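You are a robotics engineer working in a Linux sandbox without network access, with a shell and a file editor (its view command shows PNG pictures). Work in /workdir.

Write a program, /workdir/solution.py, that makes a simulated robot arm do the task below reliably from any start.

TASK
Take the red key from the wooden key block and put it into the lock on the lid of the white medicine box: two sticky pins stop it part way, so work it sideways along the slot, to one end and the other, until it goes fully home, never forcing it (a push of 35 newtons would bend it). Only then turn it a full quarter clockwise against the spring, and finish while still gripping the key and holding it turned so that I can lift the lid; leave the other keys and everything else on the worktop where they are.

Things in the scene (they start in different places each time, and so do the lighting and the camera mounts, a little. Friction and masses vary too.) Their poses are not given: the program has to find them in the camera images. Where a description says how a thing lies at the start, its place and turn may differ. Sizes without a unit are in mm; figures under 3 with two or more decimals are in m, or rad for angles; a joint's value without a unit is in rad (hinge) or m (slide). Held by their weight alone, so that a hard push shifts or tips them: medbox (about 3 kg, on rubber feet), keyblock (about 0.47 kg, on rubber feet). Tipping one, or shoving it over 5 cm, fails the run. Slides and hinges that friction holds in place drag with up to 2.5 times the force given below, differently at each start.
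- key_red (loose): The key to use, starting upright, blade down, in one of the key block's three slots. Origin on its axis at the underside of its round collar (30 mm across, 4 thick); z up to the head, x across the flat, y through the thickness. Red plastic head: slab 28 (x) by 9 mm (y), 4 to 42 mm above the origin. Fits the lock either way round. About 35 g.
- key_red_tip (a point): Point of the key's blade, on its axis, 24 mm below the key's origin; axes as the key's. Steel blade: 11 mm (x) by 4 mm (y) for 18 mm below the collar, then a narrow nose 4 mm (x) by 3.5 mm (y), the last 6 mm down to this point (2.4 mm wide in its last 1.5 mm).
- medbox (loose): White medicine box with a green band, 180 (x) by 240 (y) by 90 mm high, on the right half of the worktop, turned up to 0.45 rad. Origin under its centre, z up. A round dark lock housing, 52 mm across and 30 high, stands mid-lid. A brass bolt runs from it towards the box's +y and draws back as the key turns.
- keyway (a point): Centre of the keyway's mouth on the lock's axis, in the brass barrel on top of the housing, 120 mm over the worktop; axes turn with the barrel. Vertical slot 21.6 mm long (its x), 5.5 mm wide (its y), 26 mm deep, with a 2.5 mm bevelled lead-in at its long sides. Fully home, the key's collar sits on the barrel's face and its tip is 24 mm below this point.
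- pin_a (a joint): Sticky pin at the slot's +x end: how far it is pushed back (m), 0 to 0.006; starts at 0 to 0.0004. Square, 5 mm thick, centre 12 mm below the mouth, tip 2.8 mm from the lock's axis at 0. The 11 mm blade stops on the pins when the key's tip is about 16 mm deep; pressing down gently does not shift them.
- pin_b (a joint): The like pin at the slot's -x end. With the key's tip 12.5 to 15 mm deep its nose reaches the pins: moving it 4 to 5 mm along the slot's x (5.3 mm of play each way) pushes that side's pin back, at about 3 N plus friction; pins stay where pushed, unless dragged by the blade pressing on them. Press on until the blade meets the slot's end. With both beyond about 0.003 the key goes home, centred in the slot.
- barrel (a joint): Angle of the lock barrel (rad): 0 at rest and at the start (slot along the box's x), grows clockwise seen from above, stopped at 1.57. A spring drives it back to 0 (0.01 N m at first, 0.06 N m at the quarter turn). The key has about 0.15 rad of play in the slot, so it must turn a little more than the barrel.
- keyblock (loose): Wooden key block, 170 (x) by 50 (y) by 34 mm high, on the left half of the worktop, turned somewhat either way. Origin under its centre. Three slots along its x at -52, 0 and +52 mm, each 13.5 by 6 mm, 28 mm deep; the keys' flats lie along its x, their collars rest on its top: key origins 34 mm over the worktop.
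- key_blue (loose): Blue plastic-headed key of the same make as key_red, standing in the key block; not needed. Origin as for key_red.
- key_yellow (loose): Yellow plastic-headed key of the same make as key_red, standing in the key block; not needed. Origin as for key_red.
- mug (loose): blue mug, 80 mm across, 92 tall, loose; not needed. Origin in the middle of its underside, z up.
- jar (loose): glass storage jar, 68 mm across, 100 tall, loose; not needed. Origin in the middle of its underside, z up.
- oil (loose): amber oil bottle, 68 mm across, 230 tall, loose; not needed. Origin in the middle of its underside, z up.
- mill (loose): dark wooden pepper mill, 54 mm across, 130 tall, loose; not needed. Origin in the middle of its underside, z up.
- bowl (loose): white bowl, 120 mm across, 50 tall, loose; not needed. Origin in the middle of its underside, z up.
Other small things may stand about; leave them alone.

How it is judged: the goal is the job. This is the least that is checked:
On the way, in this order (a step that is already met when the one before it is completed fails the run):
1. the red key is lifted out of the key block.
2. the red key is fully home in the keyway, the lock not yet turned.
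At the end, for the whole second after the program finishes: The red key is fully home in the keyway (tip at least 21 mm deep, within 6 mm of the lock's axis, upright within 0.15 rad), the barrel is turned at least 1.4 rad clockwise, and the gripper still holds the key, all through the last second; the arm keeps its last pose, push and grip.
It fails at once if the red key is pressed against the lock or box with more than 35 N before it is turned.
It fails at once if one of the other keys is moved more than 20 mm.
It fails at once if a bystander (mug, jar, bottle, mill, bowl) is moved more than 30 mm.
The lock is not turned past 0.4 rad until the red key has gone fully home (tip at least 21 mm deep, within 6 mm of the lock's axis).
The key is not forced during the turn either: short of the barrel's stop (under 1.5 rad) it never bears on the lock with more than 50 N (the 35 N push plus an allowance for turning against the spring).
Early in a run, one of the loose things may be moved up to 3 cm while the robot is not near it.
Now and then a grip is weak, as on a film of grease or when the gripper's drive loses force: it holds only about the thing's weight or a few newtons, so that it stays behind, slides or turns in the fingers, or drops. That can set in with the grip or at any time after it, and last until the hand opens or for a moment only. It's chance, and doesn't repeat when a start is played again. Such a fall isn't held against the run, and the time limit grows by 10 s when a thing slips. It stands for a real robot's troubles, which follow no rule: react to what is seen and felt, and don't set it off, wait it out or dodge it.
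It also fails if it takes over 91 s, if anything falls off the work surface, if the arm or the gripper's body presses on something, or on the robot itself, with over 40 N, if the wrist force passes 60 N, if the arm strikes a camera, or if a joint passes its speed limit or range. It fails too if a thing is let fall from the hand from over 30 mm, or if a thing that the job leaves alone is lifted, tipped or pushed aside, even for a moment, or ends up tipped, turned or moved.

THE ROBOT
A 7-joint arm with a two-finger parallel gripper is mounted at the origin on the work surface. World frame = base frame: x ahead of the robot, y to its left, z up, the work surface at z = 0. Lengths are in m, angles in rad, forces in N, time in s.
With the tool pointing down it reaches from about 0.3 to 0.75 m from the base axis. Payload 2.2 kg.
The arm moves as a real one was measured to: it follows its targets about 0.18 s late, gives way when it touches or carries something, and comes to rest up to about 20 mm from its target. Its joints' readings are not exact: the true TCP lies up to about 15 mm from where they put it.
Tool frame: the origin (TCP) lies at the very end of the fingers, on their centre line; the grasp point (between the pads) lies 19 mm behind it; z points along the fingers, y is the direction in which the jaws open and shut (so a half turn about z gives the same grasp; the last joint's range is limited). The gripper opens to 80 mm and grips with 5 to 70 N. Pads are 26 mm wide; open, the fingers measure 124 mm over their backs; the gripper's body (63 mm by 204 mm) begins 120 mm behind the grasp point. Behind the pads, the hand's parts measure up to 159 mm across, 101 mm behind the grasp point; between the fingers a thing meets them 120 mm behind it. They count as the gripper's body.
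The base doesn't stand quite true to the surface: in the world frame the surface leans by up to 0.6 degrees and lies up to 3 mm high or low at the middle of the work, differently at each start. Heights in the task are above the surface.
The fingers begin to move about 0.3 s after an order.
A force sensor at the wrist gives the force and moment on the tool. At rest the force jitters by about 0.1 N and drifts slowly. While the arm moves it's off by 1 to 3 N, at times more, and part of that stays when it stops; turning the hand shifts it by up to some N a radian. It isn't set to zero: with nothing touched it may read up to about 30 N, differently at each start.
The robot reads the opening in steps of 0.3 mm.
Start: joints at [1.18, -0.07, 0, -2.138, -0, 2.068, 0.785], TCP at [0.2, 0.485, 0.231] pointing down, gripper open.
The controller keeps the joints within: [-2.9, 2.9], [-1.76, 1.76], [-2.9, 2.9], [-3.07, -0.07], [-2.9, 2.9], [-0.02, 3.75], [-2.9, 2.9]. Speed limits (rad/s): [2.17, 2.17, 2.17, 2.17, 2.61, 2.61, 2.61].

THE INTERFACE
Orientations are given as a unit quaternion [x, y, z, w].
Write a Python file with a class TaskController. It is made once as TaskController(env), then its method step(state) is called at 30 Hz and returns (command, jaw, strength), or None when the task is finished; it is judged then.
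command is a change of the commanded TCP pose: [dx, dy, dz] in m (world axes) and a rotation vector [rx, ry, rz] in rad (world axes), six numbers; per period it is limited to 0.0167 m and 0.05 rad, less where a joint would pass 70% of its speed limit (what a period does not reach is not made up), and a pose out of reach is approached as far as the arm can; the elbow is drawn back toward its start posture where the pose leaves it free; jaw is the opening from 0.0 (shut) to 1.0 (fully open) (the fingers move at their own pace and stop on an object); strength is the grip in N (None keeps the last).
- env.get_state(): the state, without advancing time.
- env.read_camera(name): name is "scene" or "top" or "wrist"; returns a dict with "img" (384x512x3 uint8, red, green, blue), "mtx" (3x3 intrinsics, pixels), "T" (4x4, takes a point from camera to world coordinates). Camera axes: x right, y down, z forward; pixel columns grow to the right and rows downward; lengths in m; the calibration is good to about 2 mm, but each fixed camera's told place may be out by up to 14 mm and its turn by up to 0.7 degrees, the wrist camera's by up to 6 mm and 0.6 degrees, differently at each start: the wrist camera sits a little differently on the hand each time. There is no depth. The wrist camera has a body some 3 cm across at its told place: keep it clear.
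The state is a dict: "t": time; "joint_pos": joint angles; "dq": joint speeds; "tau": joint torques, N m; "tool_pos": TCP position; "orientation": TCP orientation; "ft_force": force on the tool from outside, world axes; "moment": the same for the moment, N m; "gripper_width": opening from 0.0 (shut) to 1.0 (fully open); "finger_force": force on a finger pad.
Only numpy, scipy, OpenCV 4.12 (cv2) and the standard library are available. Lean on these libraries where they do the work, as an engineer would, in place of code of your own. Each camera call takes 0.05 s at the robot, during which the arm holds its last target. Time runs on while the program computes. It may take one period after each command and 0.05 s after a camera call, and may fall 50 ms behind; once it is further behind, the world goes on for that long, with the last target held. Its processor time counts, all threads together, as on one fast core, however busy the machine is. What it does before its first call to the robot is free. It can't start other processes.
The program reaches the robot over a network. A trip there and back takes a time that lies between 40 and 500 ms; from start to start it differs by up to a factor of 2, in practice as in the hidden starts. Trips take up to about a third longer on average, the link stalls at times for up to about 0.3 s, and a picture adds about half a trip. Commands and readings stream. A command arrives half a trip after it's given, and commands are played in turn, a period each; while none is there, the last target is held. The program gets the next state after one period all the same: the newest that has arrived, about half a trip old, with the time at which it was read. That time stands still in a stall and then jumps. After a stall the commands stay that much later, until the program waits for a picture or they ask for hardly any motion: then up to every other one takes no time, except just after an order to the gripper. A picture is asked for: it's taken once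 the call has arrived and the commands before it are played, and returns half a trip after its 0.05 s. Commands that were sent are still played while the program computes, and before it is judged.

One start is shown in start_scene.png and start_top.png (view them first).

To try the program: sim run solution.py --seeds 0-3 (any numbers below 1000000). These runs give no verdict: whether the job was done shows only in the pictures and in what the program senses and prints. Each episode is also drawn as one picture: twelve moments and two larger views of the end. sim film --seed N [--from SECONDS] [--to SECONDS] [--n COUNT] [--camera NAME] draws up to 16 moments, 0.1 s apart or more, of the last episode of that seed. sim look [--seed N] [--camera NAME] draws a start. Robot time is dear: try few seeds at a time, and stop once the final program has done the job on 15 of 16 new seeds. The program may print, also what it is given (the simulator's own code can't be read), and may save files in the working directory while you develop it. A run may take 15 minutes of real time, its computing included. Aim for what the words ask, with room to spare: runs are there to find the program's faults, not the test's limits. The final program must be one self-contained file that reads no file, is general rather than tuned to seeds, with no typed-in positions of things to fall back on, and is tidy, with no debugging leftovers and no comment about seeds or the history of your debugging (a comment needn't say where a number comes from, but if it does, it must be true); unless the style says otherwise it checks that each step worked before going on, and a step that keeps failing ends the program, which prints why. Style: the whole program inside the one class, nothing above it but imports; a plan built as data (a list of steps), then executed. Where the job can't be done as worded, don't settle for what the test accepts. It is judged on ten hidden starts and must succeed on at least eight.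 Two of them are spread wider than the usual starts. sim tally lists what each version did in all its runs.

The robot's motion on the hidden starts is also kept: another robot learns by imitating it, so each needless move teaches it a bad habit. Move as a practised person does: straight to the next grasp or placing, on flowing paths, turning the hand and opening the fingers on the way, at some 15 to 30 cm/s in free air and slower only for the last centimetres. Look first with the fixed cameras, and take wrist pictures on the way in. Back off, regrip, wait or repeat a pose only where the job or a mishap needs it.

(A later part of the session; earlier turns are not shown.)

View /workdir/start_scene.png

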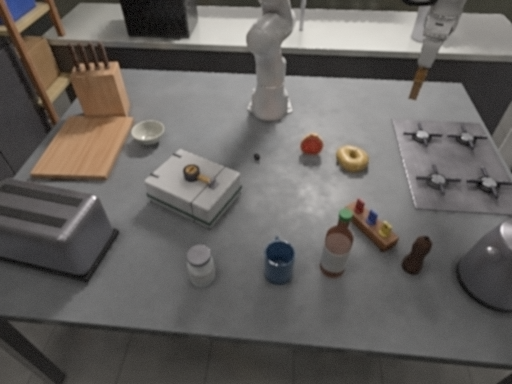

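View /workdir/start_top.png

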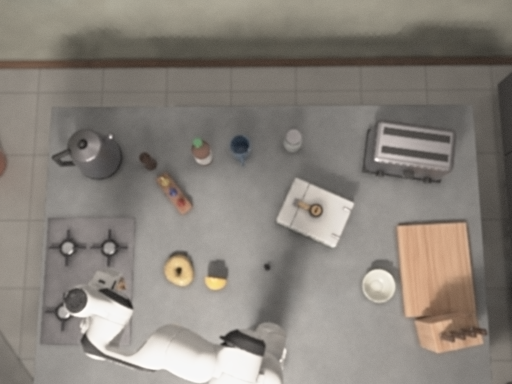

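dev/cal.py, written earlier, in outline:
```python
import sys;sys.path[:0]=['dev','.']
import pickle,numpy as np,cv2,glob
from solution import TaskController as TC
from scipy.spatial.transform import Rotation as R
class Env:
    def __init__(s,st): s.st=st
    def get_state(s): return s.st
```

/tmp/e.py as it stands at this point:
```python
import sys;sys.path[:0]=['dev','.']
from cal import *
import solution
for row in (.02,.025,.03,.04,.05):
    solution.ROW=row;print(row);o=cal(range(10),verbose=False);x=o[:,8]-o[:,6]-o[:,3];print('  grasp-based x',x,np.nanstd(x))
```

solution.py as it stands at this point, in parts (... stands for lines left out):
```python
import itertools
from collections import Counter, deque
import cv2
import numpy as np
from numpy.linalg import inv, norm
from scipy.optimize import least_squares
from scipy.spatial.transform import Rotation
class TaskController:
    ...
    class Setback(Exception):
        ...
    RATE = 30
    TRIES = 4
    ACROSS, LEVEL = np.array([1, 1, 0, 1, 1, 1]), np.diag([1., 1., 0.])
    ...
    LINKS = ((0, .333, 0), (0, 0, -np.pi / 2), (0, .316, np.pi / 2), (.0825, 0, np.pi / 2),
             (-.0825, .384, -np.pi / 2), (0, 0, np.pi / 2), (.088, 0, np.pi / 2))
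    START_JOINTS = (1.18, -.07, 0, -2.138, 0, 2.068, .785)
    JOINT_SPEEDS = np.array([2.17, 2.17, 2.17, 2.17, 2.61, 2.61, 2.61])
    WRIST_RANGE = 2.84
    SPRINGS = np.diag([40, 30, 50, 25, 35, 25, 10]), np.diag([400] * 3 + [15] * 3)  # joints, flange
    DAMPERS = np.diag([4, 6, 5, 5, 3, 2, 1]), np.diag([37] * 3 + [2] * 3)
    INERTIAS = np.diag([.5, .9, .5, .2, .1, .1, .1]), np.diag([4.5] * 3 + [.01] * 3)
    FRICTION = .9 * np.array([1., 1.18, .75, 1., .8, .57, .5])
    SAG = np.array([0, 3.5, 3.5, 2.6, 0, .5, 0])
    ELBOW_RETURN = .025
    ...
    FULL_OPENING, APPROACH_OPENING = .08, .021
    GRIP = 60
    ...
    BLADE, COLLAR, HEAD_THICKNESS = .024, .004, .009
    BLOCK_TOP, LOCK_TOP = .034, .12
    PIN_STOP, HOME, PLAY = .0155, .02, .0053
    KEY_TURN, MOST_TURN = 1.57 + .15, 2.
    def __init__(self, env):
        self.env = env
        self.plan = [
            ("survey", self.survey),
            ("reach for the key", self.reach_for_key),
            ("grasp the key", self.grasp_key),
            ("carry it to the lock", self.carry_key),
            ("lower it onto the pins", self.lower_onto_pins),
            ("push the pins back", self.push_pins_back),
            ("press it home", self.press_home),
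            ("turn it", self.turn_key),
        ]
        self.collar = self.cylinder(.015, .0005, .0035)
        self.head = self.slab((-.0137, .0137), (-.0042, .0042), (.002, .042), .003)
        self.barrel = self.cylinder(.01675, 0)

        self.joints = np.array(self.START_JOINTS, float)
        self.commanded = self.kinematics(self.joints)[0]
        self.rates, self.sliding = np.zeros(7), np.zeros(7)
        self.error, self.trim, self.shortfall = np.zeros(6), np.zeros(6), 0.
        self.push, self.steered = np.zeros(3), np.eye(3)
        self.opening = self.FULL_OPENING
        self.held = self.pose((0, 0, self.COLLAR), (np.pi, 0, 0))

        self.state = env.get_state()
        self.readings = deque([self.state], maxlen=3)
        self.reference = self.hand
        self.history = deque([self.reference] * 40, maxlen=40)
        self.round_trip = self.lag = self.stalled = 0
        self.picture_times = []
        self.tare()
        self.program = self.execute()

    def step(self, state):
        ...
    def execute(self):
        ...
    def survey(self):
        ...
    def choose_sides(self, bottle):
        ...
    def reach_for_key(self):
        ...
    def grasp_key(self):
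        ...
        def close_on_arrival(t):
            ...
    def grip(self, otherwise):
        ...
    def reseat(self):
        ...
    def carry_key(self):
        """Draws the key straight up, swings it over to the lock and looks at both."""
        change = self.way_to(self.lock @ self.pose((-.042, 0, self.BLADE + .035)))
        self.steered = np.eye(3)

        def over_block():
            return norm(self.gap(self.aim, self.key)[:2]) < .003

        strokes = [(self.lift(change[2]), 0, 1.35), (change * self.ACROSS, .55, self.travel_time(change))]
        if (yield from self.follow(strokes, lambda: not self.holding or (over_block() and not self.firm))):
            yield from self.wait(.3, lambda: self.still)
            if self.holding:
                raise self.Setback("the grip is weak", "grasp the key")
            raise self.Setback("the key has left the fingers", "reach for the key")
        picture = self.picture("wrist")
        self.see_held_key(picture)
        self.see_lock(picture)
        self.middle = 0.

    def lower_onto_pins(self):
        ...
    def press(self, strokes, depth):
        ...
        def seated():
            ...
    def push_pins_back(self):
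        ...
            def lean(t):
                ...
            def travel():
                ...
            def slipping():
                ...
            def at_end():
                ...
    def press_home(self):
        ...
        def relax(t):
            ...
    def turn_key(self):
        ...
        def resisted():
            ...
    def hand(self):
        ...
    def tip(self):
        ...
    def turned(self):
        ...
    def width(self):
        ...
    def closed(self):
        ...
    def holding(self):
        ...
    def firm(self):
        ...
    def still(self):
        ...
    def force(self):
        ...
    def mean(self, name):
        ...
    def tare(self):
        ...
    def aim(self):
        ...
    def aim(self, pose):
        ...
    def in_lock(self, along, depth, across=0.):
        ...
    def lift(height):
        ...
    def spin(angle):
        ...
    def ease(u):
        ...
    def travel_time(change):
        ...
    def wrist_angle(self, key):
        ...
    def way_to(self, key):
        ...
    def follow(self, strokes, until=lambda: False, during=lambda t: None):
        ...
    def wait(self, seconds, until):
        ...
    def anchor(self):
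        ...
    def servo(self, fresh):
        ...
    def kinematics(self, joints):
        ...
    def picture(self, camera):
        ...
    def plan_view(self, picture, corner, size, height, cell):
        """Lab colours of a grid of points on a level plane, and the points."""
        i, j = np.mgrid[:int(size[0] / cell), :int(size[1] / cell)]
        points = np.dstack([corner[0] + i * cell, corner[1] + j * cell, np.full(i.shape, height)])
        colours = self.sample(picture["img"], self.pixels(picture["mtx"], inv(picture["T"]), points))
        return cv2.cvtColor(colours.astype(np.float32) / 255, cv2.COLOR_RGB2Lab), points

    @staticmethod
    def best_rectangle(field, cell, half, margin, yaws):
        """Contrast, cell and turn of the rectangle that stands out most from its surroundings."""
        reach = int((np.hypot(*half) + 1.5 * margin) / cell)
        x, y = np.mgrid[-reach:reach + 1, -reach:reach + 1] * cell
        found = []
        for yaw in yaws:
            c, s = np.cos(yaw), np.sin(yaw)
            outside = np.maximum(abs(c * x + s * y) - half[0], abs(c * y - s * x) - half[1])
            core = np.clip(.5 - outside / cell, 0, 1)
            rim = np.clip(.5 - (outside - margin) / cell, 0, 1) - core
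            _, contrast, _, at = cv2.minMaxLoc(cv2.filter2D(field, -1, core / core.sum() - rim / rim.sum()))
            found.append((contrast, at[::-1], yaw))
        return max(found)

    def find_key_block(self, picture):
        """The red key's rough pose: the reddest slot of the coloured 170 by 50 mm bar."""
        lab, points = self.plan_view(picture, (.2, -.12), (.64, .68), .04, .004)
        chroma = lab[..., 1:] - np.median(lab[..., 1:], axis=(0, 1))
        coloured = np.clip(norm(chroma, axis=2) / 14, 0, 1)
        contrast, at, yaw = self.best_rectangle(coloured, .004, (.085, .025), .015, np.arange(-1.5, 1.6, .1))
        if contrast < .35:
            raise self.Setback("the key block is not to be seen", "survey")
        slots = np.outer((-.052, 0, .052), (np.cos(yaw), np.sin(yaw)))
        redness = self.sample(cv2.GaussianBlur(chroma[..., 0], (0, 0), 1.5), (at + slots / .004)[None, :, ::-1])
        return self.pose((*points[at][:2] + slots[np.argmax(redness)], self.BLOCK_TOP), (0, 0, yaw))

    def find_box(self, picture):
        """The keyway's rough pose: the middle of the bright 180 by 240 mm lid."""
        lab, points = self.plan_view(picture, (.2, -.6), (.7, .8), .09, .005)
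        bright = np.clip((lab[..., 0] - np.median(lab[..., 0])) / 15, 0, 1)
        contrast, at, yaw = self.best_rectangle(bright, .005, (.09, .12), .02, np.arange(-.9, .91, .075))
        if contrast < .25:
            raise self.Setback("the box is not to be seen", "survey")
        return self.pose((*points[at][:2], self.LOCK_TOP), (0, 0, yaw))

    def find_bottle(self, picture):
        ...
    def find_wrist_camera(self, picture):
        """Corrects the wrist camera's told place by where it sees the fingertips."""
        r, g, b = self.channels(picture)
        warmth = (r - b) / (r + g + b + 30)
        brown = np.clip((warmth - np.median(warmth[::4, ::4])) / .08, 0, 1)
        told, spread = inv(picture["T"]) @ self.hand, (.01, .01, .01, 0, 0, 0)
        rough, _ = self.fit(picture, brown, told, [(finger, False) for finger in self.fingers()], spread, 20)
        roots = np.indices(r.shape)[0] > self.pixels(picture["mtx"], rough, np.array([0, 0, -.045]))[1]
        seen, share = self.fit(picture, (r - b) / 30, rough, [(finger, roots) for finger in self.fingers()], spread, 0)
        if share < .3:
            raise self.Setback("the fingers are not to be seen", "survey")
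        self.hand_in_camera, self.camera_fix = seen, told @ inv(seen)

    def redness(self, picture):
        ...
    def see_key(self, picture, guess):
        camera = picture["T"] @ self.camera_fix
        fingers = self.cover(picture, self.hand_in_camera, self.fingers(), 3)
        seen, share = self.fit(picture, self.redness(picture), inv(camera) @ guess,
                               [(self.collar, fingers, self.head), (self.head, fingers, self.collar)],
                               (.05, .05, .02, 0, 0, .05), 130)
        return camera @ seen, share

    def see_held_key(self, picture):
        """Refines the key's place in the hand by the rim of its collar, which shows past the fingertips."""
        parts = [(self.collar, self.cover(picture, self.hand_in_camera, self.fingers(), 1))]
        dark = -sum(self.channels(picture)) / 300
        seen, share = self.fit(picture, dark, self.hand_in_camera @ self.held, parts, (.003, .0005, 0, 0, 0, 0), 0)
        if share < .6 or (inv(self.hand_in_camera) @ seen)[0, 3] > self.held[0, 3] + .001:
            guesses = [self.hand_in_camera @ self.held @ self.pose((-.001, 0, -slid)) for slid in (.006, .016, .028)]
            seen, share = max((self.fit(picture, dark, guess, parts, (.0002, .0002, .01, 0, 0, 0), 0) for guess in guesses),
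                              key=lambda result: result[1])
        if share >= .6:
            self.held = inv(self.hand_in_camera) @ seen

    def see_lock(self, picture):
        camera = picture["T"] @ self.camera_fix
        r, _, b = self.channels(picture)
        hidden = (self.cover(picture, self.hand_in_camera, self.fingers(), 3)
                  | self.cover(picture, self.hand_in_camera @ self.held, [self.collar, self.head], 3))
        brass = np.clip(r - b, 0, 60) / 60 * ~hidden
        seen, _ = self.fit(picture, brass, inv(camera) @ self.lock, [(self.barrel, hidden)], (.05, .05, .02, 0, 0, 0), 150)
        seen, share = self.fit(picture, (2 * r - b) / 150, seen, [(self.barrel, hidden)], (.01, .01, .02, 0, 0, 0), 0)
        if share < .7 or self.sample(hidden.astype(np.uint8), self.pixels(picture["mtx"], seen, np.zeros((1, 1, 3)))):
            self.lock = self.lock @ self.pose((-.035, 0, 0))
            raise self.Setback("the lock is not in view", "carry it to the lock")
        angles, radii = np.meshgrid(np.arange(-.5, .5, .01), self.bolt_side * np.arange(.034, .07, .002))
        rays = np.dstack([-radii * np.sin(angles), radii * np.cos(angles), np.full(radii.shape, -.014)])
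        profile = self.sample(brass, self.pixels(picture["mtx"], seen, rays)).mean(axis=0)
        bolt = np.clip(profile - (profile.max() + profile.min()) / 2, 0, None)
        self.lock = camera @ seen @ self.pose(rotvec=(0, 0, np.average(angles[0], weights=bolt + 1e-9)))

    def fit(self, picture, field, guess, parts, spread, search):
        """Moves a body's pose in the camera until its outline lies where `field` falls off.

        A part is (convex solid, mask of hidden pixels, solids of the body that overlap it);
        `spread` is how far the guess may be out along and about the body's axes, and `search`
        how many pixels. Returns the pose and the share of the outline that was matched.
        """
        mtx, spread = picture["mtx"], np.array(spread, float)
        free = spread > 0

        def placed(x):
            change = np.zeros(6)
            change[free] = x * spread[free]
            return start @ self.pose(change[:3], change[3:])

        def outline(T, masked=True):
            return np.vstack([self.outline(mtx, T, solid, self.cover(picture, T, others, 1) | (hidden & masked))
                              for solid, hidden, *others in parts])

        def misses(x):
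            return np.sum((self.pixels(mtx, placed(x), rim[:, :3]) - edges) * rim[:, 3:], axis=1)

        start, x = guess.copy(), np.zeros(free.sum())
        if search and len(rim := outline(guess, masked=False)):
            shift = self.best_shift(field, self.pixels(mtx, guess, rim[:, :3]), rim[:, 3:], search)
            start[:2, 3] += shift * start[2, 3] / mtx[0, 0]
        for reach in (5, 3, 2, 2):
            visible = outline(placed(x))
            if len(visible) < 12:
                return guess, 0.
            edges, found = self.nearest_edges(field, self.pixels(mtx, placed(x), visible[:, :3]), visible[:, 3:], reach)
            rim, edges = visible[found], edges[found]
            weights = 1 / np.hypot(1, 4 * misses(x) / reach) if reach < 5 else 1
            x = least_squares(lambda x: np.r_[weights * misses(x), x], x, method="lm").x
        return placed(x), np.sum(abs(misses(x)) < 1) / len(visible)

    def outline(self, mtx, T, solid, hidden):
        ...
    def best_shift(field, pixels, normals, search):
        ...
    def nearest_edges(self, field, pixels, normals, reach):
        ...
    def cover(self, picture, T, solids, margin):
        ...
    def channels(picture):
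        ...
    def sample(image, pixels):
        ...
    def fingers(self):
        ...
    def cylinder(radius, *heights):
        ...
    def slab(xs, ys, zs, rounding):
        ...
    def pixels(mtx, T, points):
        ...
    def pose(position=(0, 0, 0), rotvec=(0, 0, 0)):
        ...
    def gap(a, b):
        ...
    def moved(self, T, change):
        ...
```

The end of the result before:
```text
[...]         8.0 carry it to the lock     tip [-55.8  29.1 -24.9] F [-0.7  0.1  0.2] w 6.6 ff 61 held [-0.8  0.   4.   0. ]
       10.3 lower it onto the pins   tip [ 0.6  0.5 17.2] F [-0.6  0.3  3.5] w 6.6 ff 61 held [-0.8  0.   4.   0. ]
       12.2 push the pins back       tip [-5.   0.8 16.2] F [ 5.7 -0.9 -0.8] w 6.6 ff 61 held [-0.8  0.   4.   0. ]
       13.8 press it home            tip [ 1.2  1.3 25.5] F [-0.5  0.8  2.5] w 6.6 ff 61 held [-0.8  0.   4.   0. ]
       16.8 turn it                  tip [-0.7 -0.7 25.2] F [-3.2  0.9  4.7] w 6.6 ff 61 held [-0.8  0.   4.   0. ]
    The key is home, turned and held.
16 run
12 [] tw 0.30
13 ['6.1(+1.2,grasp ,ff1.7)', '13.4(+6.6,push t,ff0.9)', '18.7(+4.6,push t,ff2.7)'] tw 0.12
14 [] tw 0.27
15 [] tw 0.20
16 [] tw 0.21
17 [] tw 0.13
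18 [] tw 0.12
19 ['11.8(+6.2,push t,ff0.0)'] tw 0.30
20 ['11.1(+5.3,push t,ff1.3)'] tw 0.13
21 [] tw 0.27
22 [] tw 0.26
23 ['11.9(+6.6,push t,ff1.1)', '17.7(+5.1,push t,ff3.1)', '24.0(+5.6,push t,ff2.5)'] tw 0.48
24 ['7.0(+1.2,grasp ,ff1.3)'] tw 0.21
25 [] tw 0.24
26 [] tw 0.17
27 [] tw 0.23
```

```bash
cd /workdir; for s in 13 19 20 23 12 21; do python3 dev/show.py $s 8 >/dev/null; cp /tmp/w.png /tmp/w$s.png; cp /tmp/pl.png /tmp/pl$s.png; done; python3 dev/show.py 15 8 >/dev/null; python3 -c "
import cv2,numpy as np
I=[cv2.imread(f'/tmp/w{s}.png')[:600,600:1200] for s in (13,19,20,23,12,21)]
cv2.imwrite('/tmp/w.png',np.vstack([np.hstack(I[:3]),np.hstack(I[3:])]))"
```

View /tmp/w.png

View /tmp/pl.png

View /tmp/pl23.png

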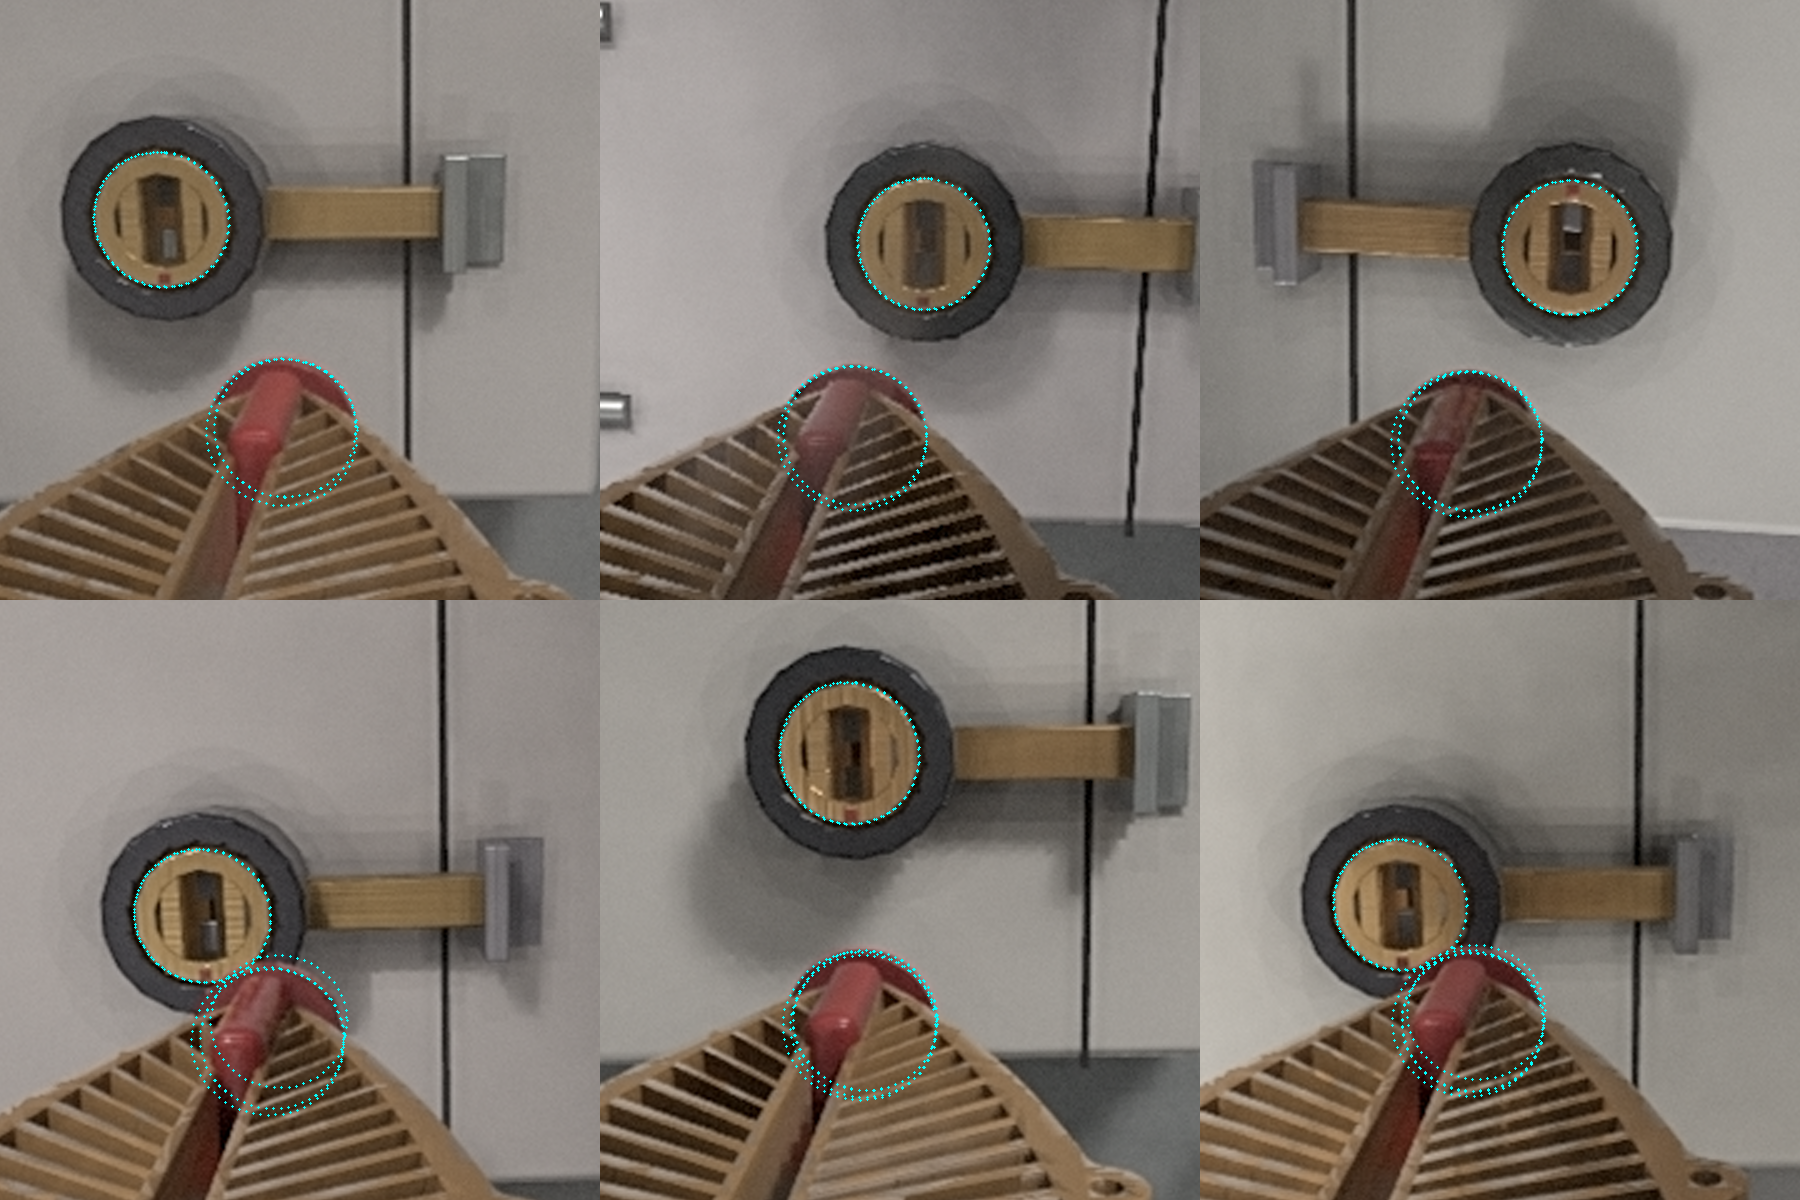

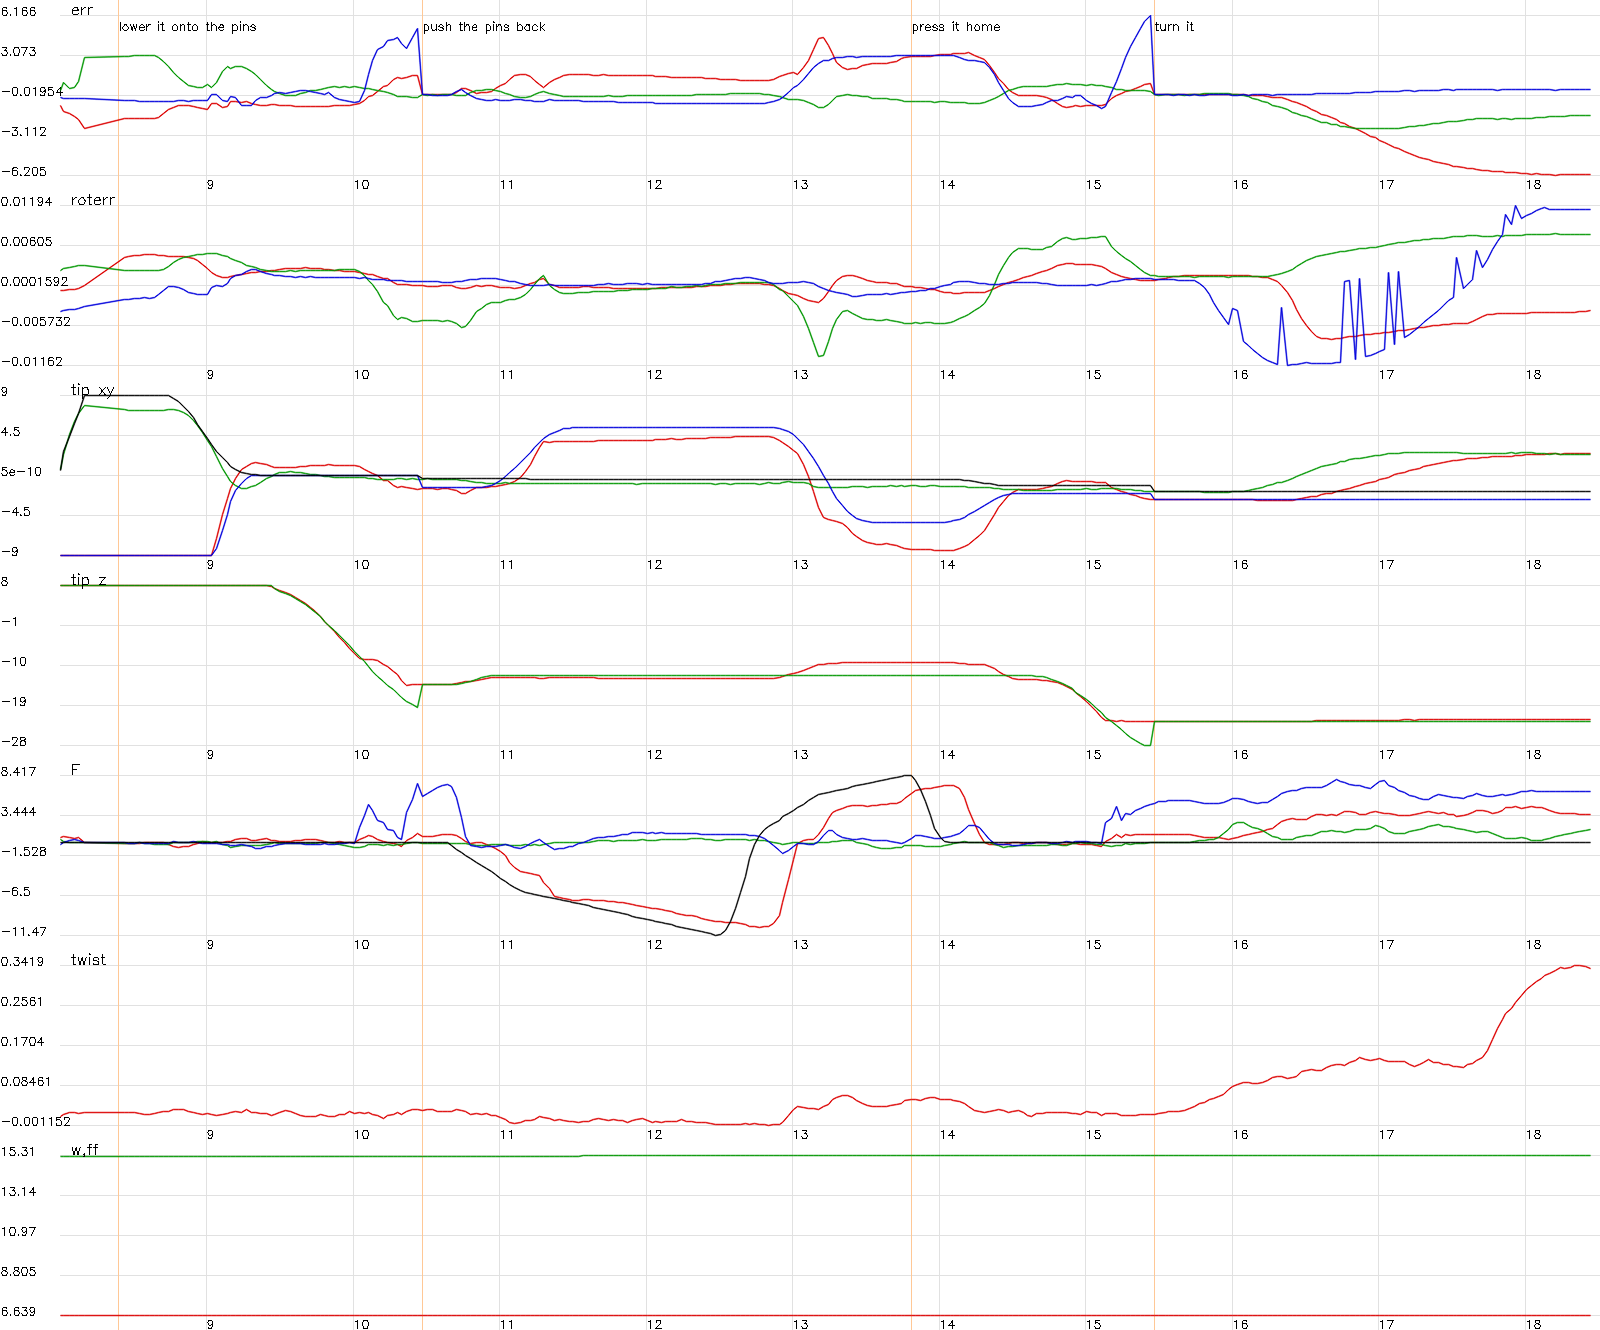

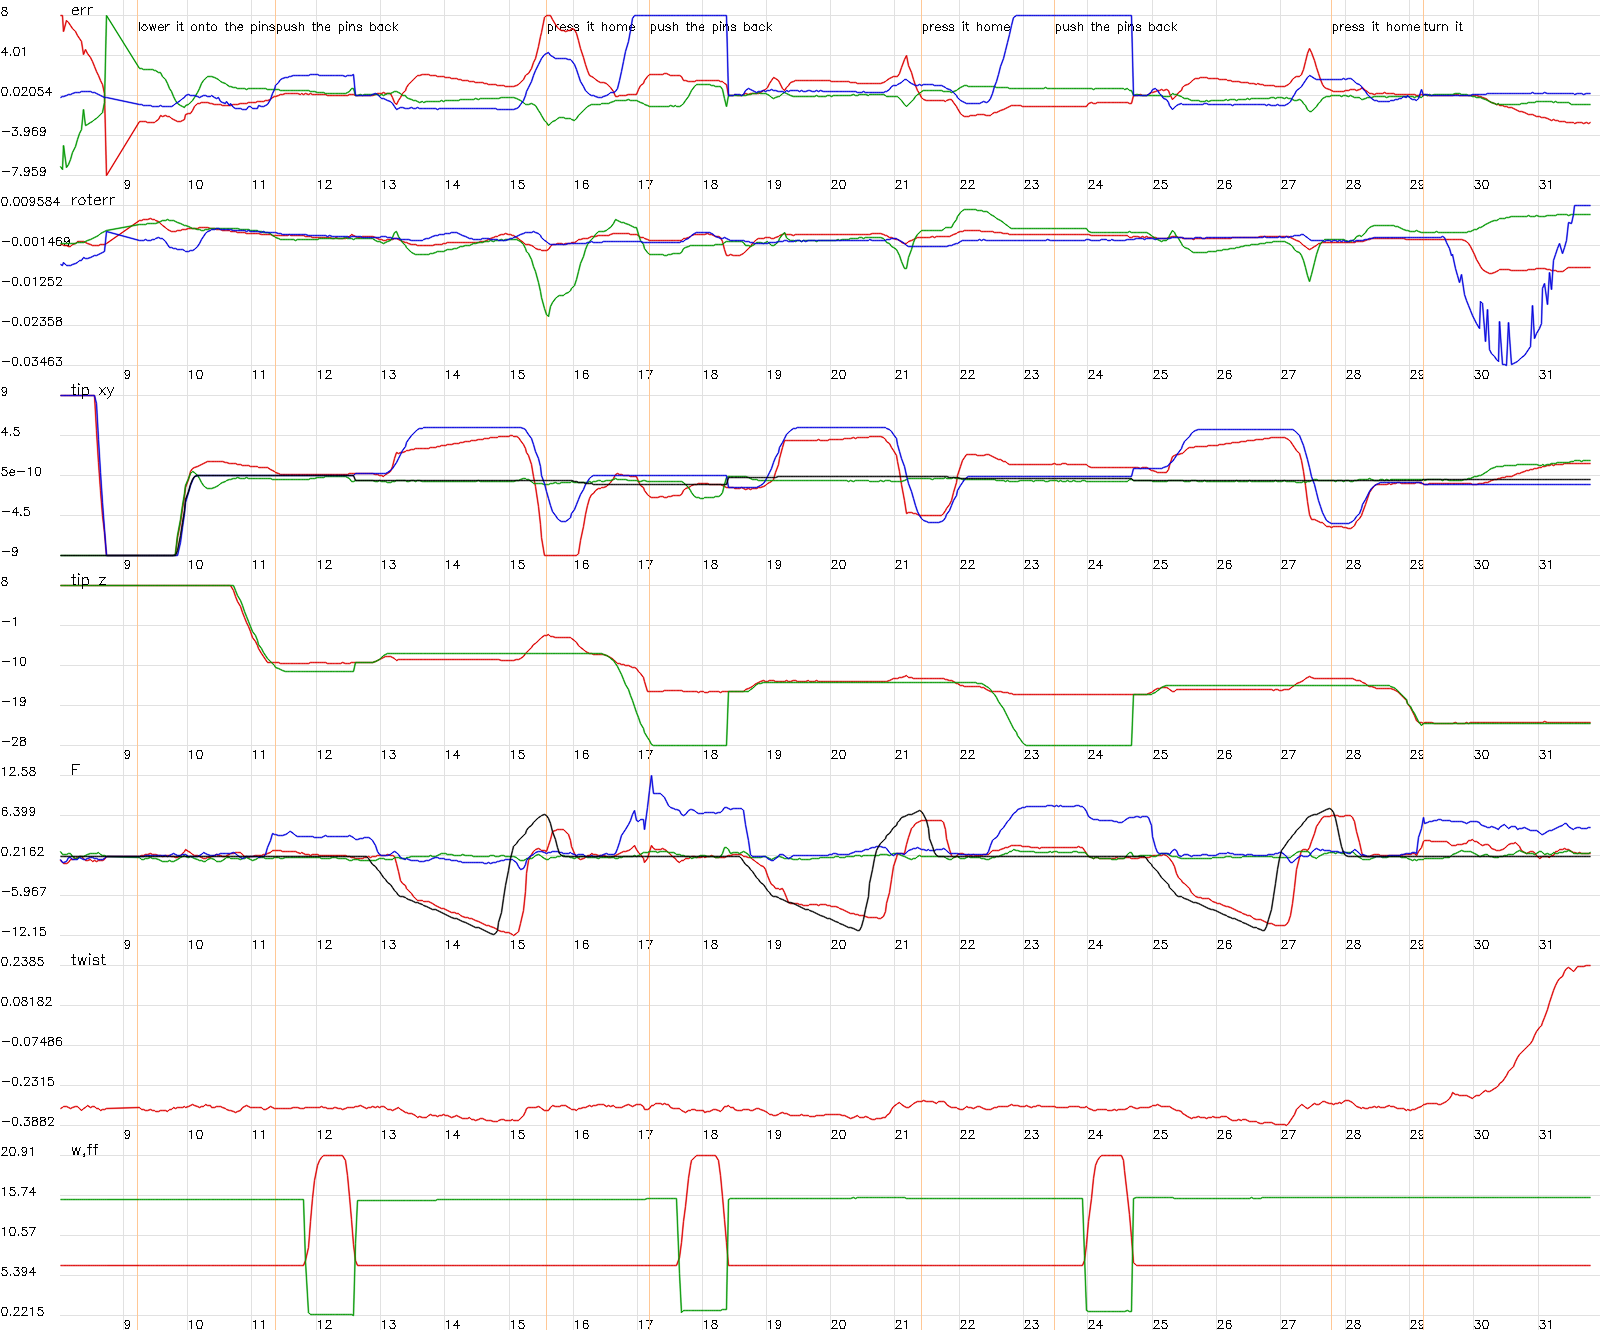

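```bash
cd /workdir; cat > /tmp/e.py <<'E'
import sys;sys.path[:0]=['dev','.']
from cal import *
for s in range(28):
    d=pickle.load(open(f'data/run_{s}.pkl','rb'));P=d['pics'];c=TC(Env(P[1]['state']));c.find_wrist_camera(P[1])
    p=P[3];c.state=p['state'];c.lock=p['lock'];c.bolt_side=np.sign(c.lock[0,0]);c.see_lock(p)
    cam=p['T']@c.camera_fix
    hid=c.cover(p,c.hand_in_camera,c.fingers(),1)|c.cover(p,inv(cam)@c.lock,[c.cylinder(.026,0,-.03)],2)
    dark=-c.channels(p)[1]/100;o=[]
    T,q=c.fit(p,dark,c.hand_in_camera@c.held,[(c.collar,hid)],(.005,.0005,0,0,0,0),0);o+=[*((inv(c.hand_in_camera)@T)[:2,3]*1e3),q]
    T,q=c.fit(p,dark,T@c.pose((0,(inv(c.hand_in_camera)@T)[1,3],0)),[(c.collar,hid)],(.005,0,.02,0,0,0),0);o+=[*((inv(c.hand_in_camera)@T)[[0,2],3]*1e3),q]
    n=len(c.outline(p['mtx'],T,c.collar,hid))
    # runner-up scores
    top=P[0];lab,pts=c.plan_view(top,(.2,-.6),(.7,.8),.09,.005);b=np.clip((lab[...,0]-np.median(lab[...,0]))/15,0,1)
    v,at,y=c.best_rectangle(b,.005,(.09,.12),.02,np.arange(-.9,.91,.075));b[np.linalg.norm(pts-pts[at],axis=2)<.16]=0
    v2=c.best_rectangle(b,.005,(.09,.12),.02,np.arange(-.9,.91,.075))[0];bx=pts[at][:2]
    lab,pts=c.plan_view(top,(.2,-.12),(.64,.68),.04,.004);ch=lab[...,1:]-np.median(lab[...,1:],axis=(0,1));b=np.clip(np.linalg.norm(ch,axis=2)/14,0,1)
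    u,at,yk=c.best_rectangle(b,.004,(.085,.025),.015,np.arange(-1.5,1.6,.1));b[np.linalg.norm(pts-pts[at],axis=2)<.09]=0
    u2=c.best_rectangle(b,.004,(.085,.025),.015,np.arange(-1.5,1.6,.1))[0]
    k=c.find_key_block(top);bo=(inv(k)@[*c.find_bottle(top),0,1])[:2]
    print(s,np.array(o),n,'box',np.array([v,v2,*bx,y]),'block',np.array([u,u2,*pts[at][:2],yk]),'bottle',bo)
E
python3 /tmp/e.py
```

```text
0 [-0.98  0.04  1.   -1.27  4.86  1.  ] 33 box [ 0.76  0.24  0.54 -0.09 -0.45] block [0.61 0.38 0.51 0.3  0.2 ] bottle [ 0.24 -0.08]
1 [-1.95  0.2   1.   -2.48  5.79  1.  ] 29 box [ 0.75  0.43  0.62 -0.07  0.37] block [ 0.6   0.38  0.56  0.27 -0.3 ] bottle [0.22 0.09]
2 [-1.48  0.18  1.   -2.23  6.48  1.  ] 27 box [ 0.73  0.43  0.47 -0.27 -0.38] block [ 0.59  0.39  0.58  0.22 -0.6 ] bottle [0.13 0.1 ]
3 [-1.74  0.17  0.9  -2.45  6.39  0.89] 28 box [ 0.67  0.31  0.56 -0.11  0.07] block [ 0.59  0.4   0.51  0.28 -0.4 ] bottle [0.26 0.05]
4 [1.05 0.05 0.98 0.8  5.   1.  ] 41 box [ 0.71  0.3   0.54 -0.23 -0.38] block [ 0.61  0.41  0.57  0.14 -0.6 ] bottle [0.01 0.16]
5 [0. 0. 0. 0. 4. 0.] 4 box [ 0.77  0.3   0.57 -0.12 -0.23] block [ 0.6   0.36  0.4   0.17 -0.3 ] bottle [0.26 0.19]
6 [-1.31  0.03  0.94 -1.38  4.25  0.97] 36 box [ 0.75  0.34  0.54 -0.31 -0.08] block [0.58 0.36 0.45 0.17 0.  ] bottle [0.24 0.08]
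7 [-1.41  0.17  1.   -2.01  6.01  1.  ] 27 box [ 0.72  0.27  0.57 -0.11 -0.23] block [0.61 0.38 0.52 0.33 0.1 ] bottle [ 0.21 -0.08]
8 [-1.46  0.33  1.   -2.44  7.35  1.  ] 30 box [ 0.76  0.29  0.52 -0.16  0.22] block [ 0.57  0.37  0.66  0.12 -0.5 ] bottle [-0.06  0.16]
9 [-0.58  0.11  0.93 -0.92  5.29  1.  ] 37 box [ 0.74  0.3   0.66 -0.22  0.22] block [0.58 0.39 0.61 0.18 0.7 ] bottle [0.23 0.  ]
10 [-1.56  0.25  0.97 -2.31  6.5   1.  ] 30 box [ 0.72  0.34  0.6  -0.21 -0.3 ] block [0.56 0.21 0.42 0.18 0.4 ] bottle [ 0.3  -0.05]
11 [0. 0. 0. 0. 4. 0.] 9 box [ 0.54  0.32  0.54 -0.19 -0.38] block [ 0.65  0.39  0.41  0.27 -0.1 ] bottle [ 0.38 -0.03]
12 [ 2.49 -0.06  0.76  2.57  4.28  0.82] 51 box [ 0.68  0.34  0.58 -0.06 -0.3 ] block [0.62 0.42 0.42 0.28 0.1 ] bottle [ 0.34 -0.03]
13 [2.83 0.3  0.98 2.09 7.11 1.  ] 51 box [ 0.61  0.36  0.51 -0.08 -0.23] block [ 0.51  0.39  0.48  0.35 -0.5 ] bottle [0.39 0.09]
14 [-1.19  0.11  1.   -1.62  5.43  0.92] 37 box [ 0.66  0.32  0.61 -0.21  0.3 ] block [0.58 0.39 0.44 0.17 0.4 ] bottle [ 0.31 -0.04]
15 [ 3.16 -0.24  0.94  3.54  2.48  0.91] 47 box [ 0.7   0.32  0.59 -0.14 -0.38] block [ 0.54  0.38  0.49  0.29 -0.3 ] bottle [0.26 0.07]
16 [-0.32  0.36  1.   -1.26  7.27  1.  ] 40 box [ 0.77  0.27  0.52 -0.28 -0.15] block [0.64 0.37 0.41 0.2  0.7 ] bottle [ 0.23 -0.21]
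17 [-1.87  0.39  1.   -3.42  9.53  1.  ] 26 box [ 0.75  0.31  0.61 -0.19 -0.15] block [0.48 0.33 0.42 0.26 0.2 ] bottle [ 0.28 -0.06]
18 [-1.86  0.21  1.   -2.67  6.66  0.96] 29 box [ 0.83  0.25  0.47 -0.18 -0.38] block [0.61 0.43 0.53 0.3  0.3 ] bottle [ 0.16 -0.09]
19 [1.33 0.29 0.98 0.51 7.06 1.  ] 45 box [ 0.56  0.38  0.44 -0.09 -0.38] block [0.61 0.38 0.5  0.28 0.1 ] bottle [0.16 0.02]
20 [ 0.3   0.14  1.   -0.14  5.6   1.  ] 40 box [ 0.58  0.3   0.55 -0.14  0.07] block [0.57 0.42 0.56 0.07 0.4 ] bottle [0.19 0.09]
21 [2.63 0.2  0.95 1.42 7.99 1.  ] 18 box [ 0.72  0.23  0.71 -0.08 -0.38] block [ 0.57  0.38  0.52  0.38 -0.5 ] bottle [0.24 0.02]
22 [-1.07  0.06  0.97 -1.39  5.05  0.91] 32 box [ 0.75  0.47  0.56 -0.2   0.15] block [0.62 0.4  0.56 0.34 0.8 ] bottle [ 0.1  -0.17]
23 [3.39 0.17 0.82 1.86 8.85 0.91] 22 box [ 0.76  0.29  0.64 -0.1  -0.38] block [ 0.59  0.38  0.44  0.37 -0.2 ] bottle [ 0.35 -0.07]
24 [-2.51  0.18  1.   -3.17  6.46  1.  ] 16 box [ 0.74  0.6   0.61 -0.07 -0.  ] block [ 0.57  0.41  0.57  0.26 -0.7 ] bottle [0.09 0.12]
25 [-1.17  0.19  0.94 -1.83  6.16  0.94] 32 box [ 0.72  0.35  0.45 -0.29 -0.08] block [0.6  0.4  0.46 0.16 0.6 ] bottle [ 0.28 -0.11]
26 [-1.58  0.22  0.97 -2.35  6.42  1.  ] 29 box [ 0.64  0.43  0.48 -0.23  0.15] block [ 0.61  0.41  0.43  0.14 -0.3 ] bottle [0.2 0.2]
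27 [0. 0. 0. 0. 4. 0.] 38 box [ 0.73  0.35  0.65 -0.11 -0.15] block [ 0.57  0.4   0.54  0.28 -0.4 ] bottle [0.18 0.01]
```

```bash
cd /workdir; python3 - <<'E'
s=open('solution.py').read()
a=s.index("    def see_held_key");b=s.index("    def see_lock")
s=s[:a]+'''    def see_held_key(self, picture):
        """Refines the key's place in the hand by the rim of its collar, which shows past the fingertips."""
        housing = self.cover(picture, inv(picture["T"] @ self.camera_fix) @ self.lock, [self.housing], 2)
        parts = [(self.collar, housing | self.cover(picture, self.hand_in_camera, self.fingers(), 1))]
        dark = -self.channels(picture)[1] / 100
        fits = [self.fit(picture, dark, self.hand_in_camera @ self.held @ self.pose((0, 0, -slid)), parts,
                         (.004, 0, .02, 0, 0, 0)) for slid in (0, .012, .024)]
        seen, share = max(fits, key=lambda fit: fit[1])
        if share > .6 and (inv(self.hand_in_camera) @ seen)[2, 3] < self.COLLAR + .008:
            # The rim tells depth poorly: short of a clear slide, the collar is still at the fingertips.
            along = (inv(self.hand_in_camera) @ seen)[0, 3]
            guess = self.hand_in_camera @ self.pose((along, 0, self.COLLAR)) @ self.pose(rotvec=(np.pi, 0, 0))
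            seen, share = self.fit(picture, dark, guess, parts, (.004, .0005, 0, 0, 0, 0))
        if share > .6:
            self.held = inv(self.hand_in_camera) @ seen

'''+s[b:]
s=s.replace("parts, spread, search):","parts, spread, search=0):").replace("spread, 0)\n","spread)\n").replace("(.01, .01, .02, 0, 0, 0), 0)","(.01, .01, .02, 0, 0, 0))")
s=s.replace("        self.see_held_key(picture)\n        self.see_lock(picture)\n        self.middle = 0.\n","        self.see_lock(picture)\n        self.see_held_key(picture)\n")
s=s.replace("        self.barrel = self.cylinder(.01675, 0)\n","        self.barrel, self.housing = self.cylinder(.01675, 0), self.cylinder(.026, 0, -.03)\n")
s=s.replace("def best_rectangle(field, cell, half, margin, yaws):","def best_rectangle(field, bonus, cell, half, margin, yaws):").replace("core / core.sum() - rim / rim.sum()))","core / core.sum() - rim / rim.sum()) + bonus)")
s=s.replace('''        contrast, at, yaw = self.best_rectangle(coloured, .004,''','''        violet = cv2.blur(np.clip(np.minimum(chroma[..., 0], -chroma[..., 1]) / 4, 0, 1), (3, 3))
        near_blue_key = cv2.dilate(violet, cv2.getStructuringElement(cv2.MORPH_ELLIPSE, (31, 31)))
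        contrast, at, yaw = self.best_rectangle(coloured, .3 * near_blue_key, .004,''')
s=s.replace('''        contrast, at, yaw = self.best_rectangle(bright, .005,''','''        brass = np.clip((lab[..., 2] - np.median(lab[..., 2])) / 10, 0, 1)
        at_brass = cv2.dilate(cv2.blur(brass, (3, 3)), np.ones((7, 7)))
        contrast, at, yaw = self.best_rectangle(bright, .3 * at_brass, .005,''')
open('solution.py','w').write(s)
E
cat > /tmp/e.py <<'E'
import sys;sys.path[:0]=['dev','.']
from cal import *
for s in range(28):
    d=pickle.load(open(f'data/run_{s}.pkl','rb'));P=d['pics'];c=TC(Env(P[1]['state']));c.find_wrist_camera(P[1])
    p=P[3];c.state=p['state'];c.lock=p['lock'];c.held=p['held'];c.bolt_side=np.sign(c.lock[0,0]);c.see_lock(p);c.see_held_key(p)
    o=[];br=c.best_rectangle
    def spy(f,bo,cell,*a):
        r=br(f,bo,cell,*a);i,j=np.indices(f.shape);m=np.hypot(i-r[1][0],j-r[1][1])*cell<.1
        o.extend([r[0],br(f,bo-m.astype(np.float32),cell,*a)[0]]);return r
    c.best_rectangle=spy;c.find_key_block(P[0]);c.find_box(P[0])
    print(s,p['held'][:3,3]*1e3,c.held[:3,3]*1e3,np.array(o))
E
python3 /tmp/e.py; python3 dev/show.py 27
```

View /tmp/w.png

```text
0 [0. 0. 4.] [-0.99  0.05  4.  ] [0.91 0.4  1.06 0.49]
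1 [0. 0. 4.] [-1.95  0.2   4.  ] [0.9  0.42 1.05 0.73]
2 [0. 0. 4.] [-1.49  0.19  4.  ] [0.89 0.43 1.03 0.73]
3 [0. 0. 4.] [-1.74  0.17  4.  ] [0.89 0.41 0.97 0.61]
4 [0. 0. 4.] [1.06 0.05 4.  ] [0.91 0.43 1.01 0.6 ]
5 [0. 0. 4.] [0. 0. 4.] [0.9  0.42 1.07 0.6 ]
6 [0. 0. 4.] [-1.31  0.04  4.  ] [0.88 0.4  1.05 0.62]
7 [0. 0. 4.] [-1.43  0.2   4.  ] [0.91 0.41 1.02 0.56]
8 [0. 0. 4.] [-1.46  0.33  4.  ] [0.87 0.4  1.06 0.56]
9 [0. 0. 4.] [-0.59  0.11  4.  ] [0.88 0.42 1.04 0.58]
10 [0. 0. 4.] [-1.55  0.24  4.  ] [0.86 0.4  1.02 0.64]
11 [0. 0. 4.] [0. 0. 4.] [0.95 0.45 0.84 0.59]
12 [0.79 0.   4.  ] [ 2.62 -0.01  4.  ] [0.92 0.44 0.98 0.46]
13 [0.52 0.   4.  ] [2.85 0.32 4.  ] [0.81 0.42 0.91 0.56]
14 [-0.94  0.    4.  ] [-1.2   0.11  4.  ] [0.88 0.42 0.96 0.52]
15 [0.67 0.   4.  ] [ 3.17 -0.23  4.  ] [0.84 0.41 1.   0.6 ]
16 [-1.24  0.    4.  ] [-0.31  0.37  4.  ] [0.94 0.43 1.07 0.35]
17 [-0.54  0.    4.  ] [-0.54  0.    4.  ] [0.78 0.38 1.05 0.61]
18 [-1.24  0.    4.  ] [-1.87  0.2   4.  ] [0.91 0.44 1.13 0.54]
19 [0.1 0.  4. ] [1.33 0.29 4.  ] [0.91 0.43 0.86 0.59]
20 [-1.49  0.    4.  ] [0.3  0.16 4.  ] [0.87 0.42 0.88 0.59]
21 [0.27 0.   4.  ] [2.6  0.21 4.  ] [0.87 0.4  1.02 0.52]
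22 [-1.5  0.   4. ] [-1.07  0.06  4.  ] [0.92 0.46 1.05 0.77]
23 [1.03 0.   4.  ] [3.38 0.18 4.  ] [0.89 0.42 1.06 0.51]
24 [-1.5  0.   4. ] [-1.5  0.   4. ] [0.87 0.41 1.04 0.9 ]
25 [-1.33  0.    4.  ] [-1.17  0.2   4.  ] [0.9  0.43 1.02 0.65]
26 [-1.02  0.    4.  ] [-1.58  0.21  4.  ] [0.91 0.41 0.94 0.73]
27 [-0.78  0.    4.  ] [-0.78  0.    4.  ] [0.87 0.41 1.03 0.57]
2 reach for the key q 0.94 [586.  272.5  45.1]
3 carry it to the lock q 0.00 [605.2 -98.3 179.1]
3 carry it to the lock q 0.00 [604.2 -98.1 173.1]
3 carry it to the lock q 0.00 [604.2 -98.1 163.1]
3 carry it to the lock q 0.00 [604.2 -98.2 151.3]
3 carry it to the lock q 1.00 [ 655.5 -136.1  132.1]
3 carry it to the lock q 1.00 [ 655.3 -136.2  130.2]
```

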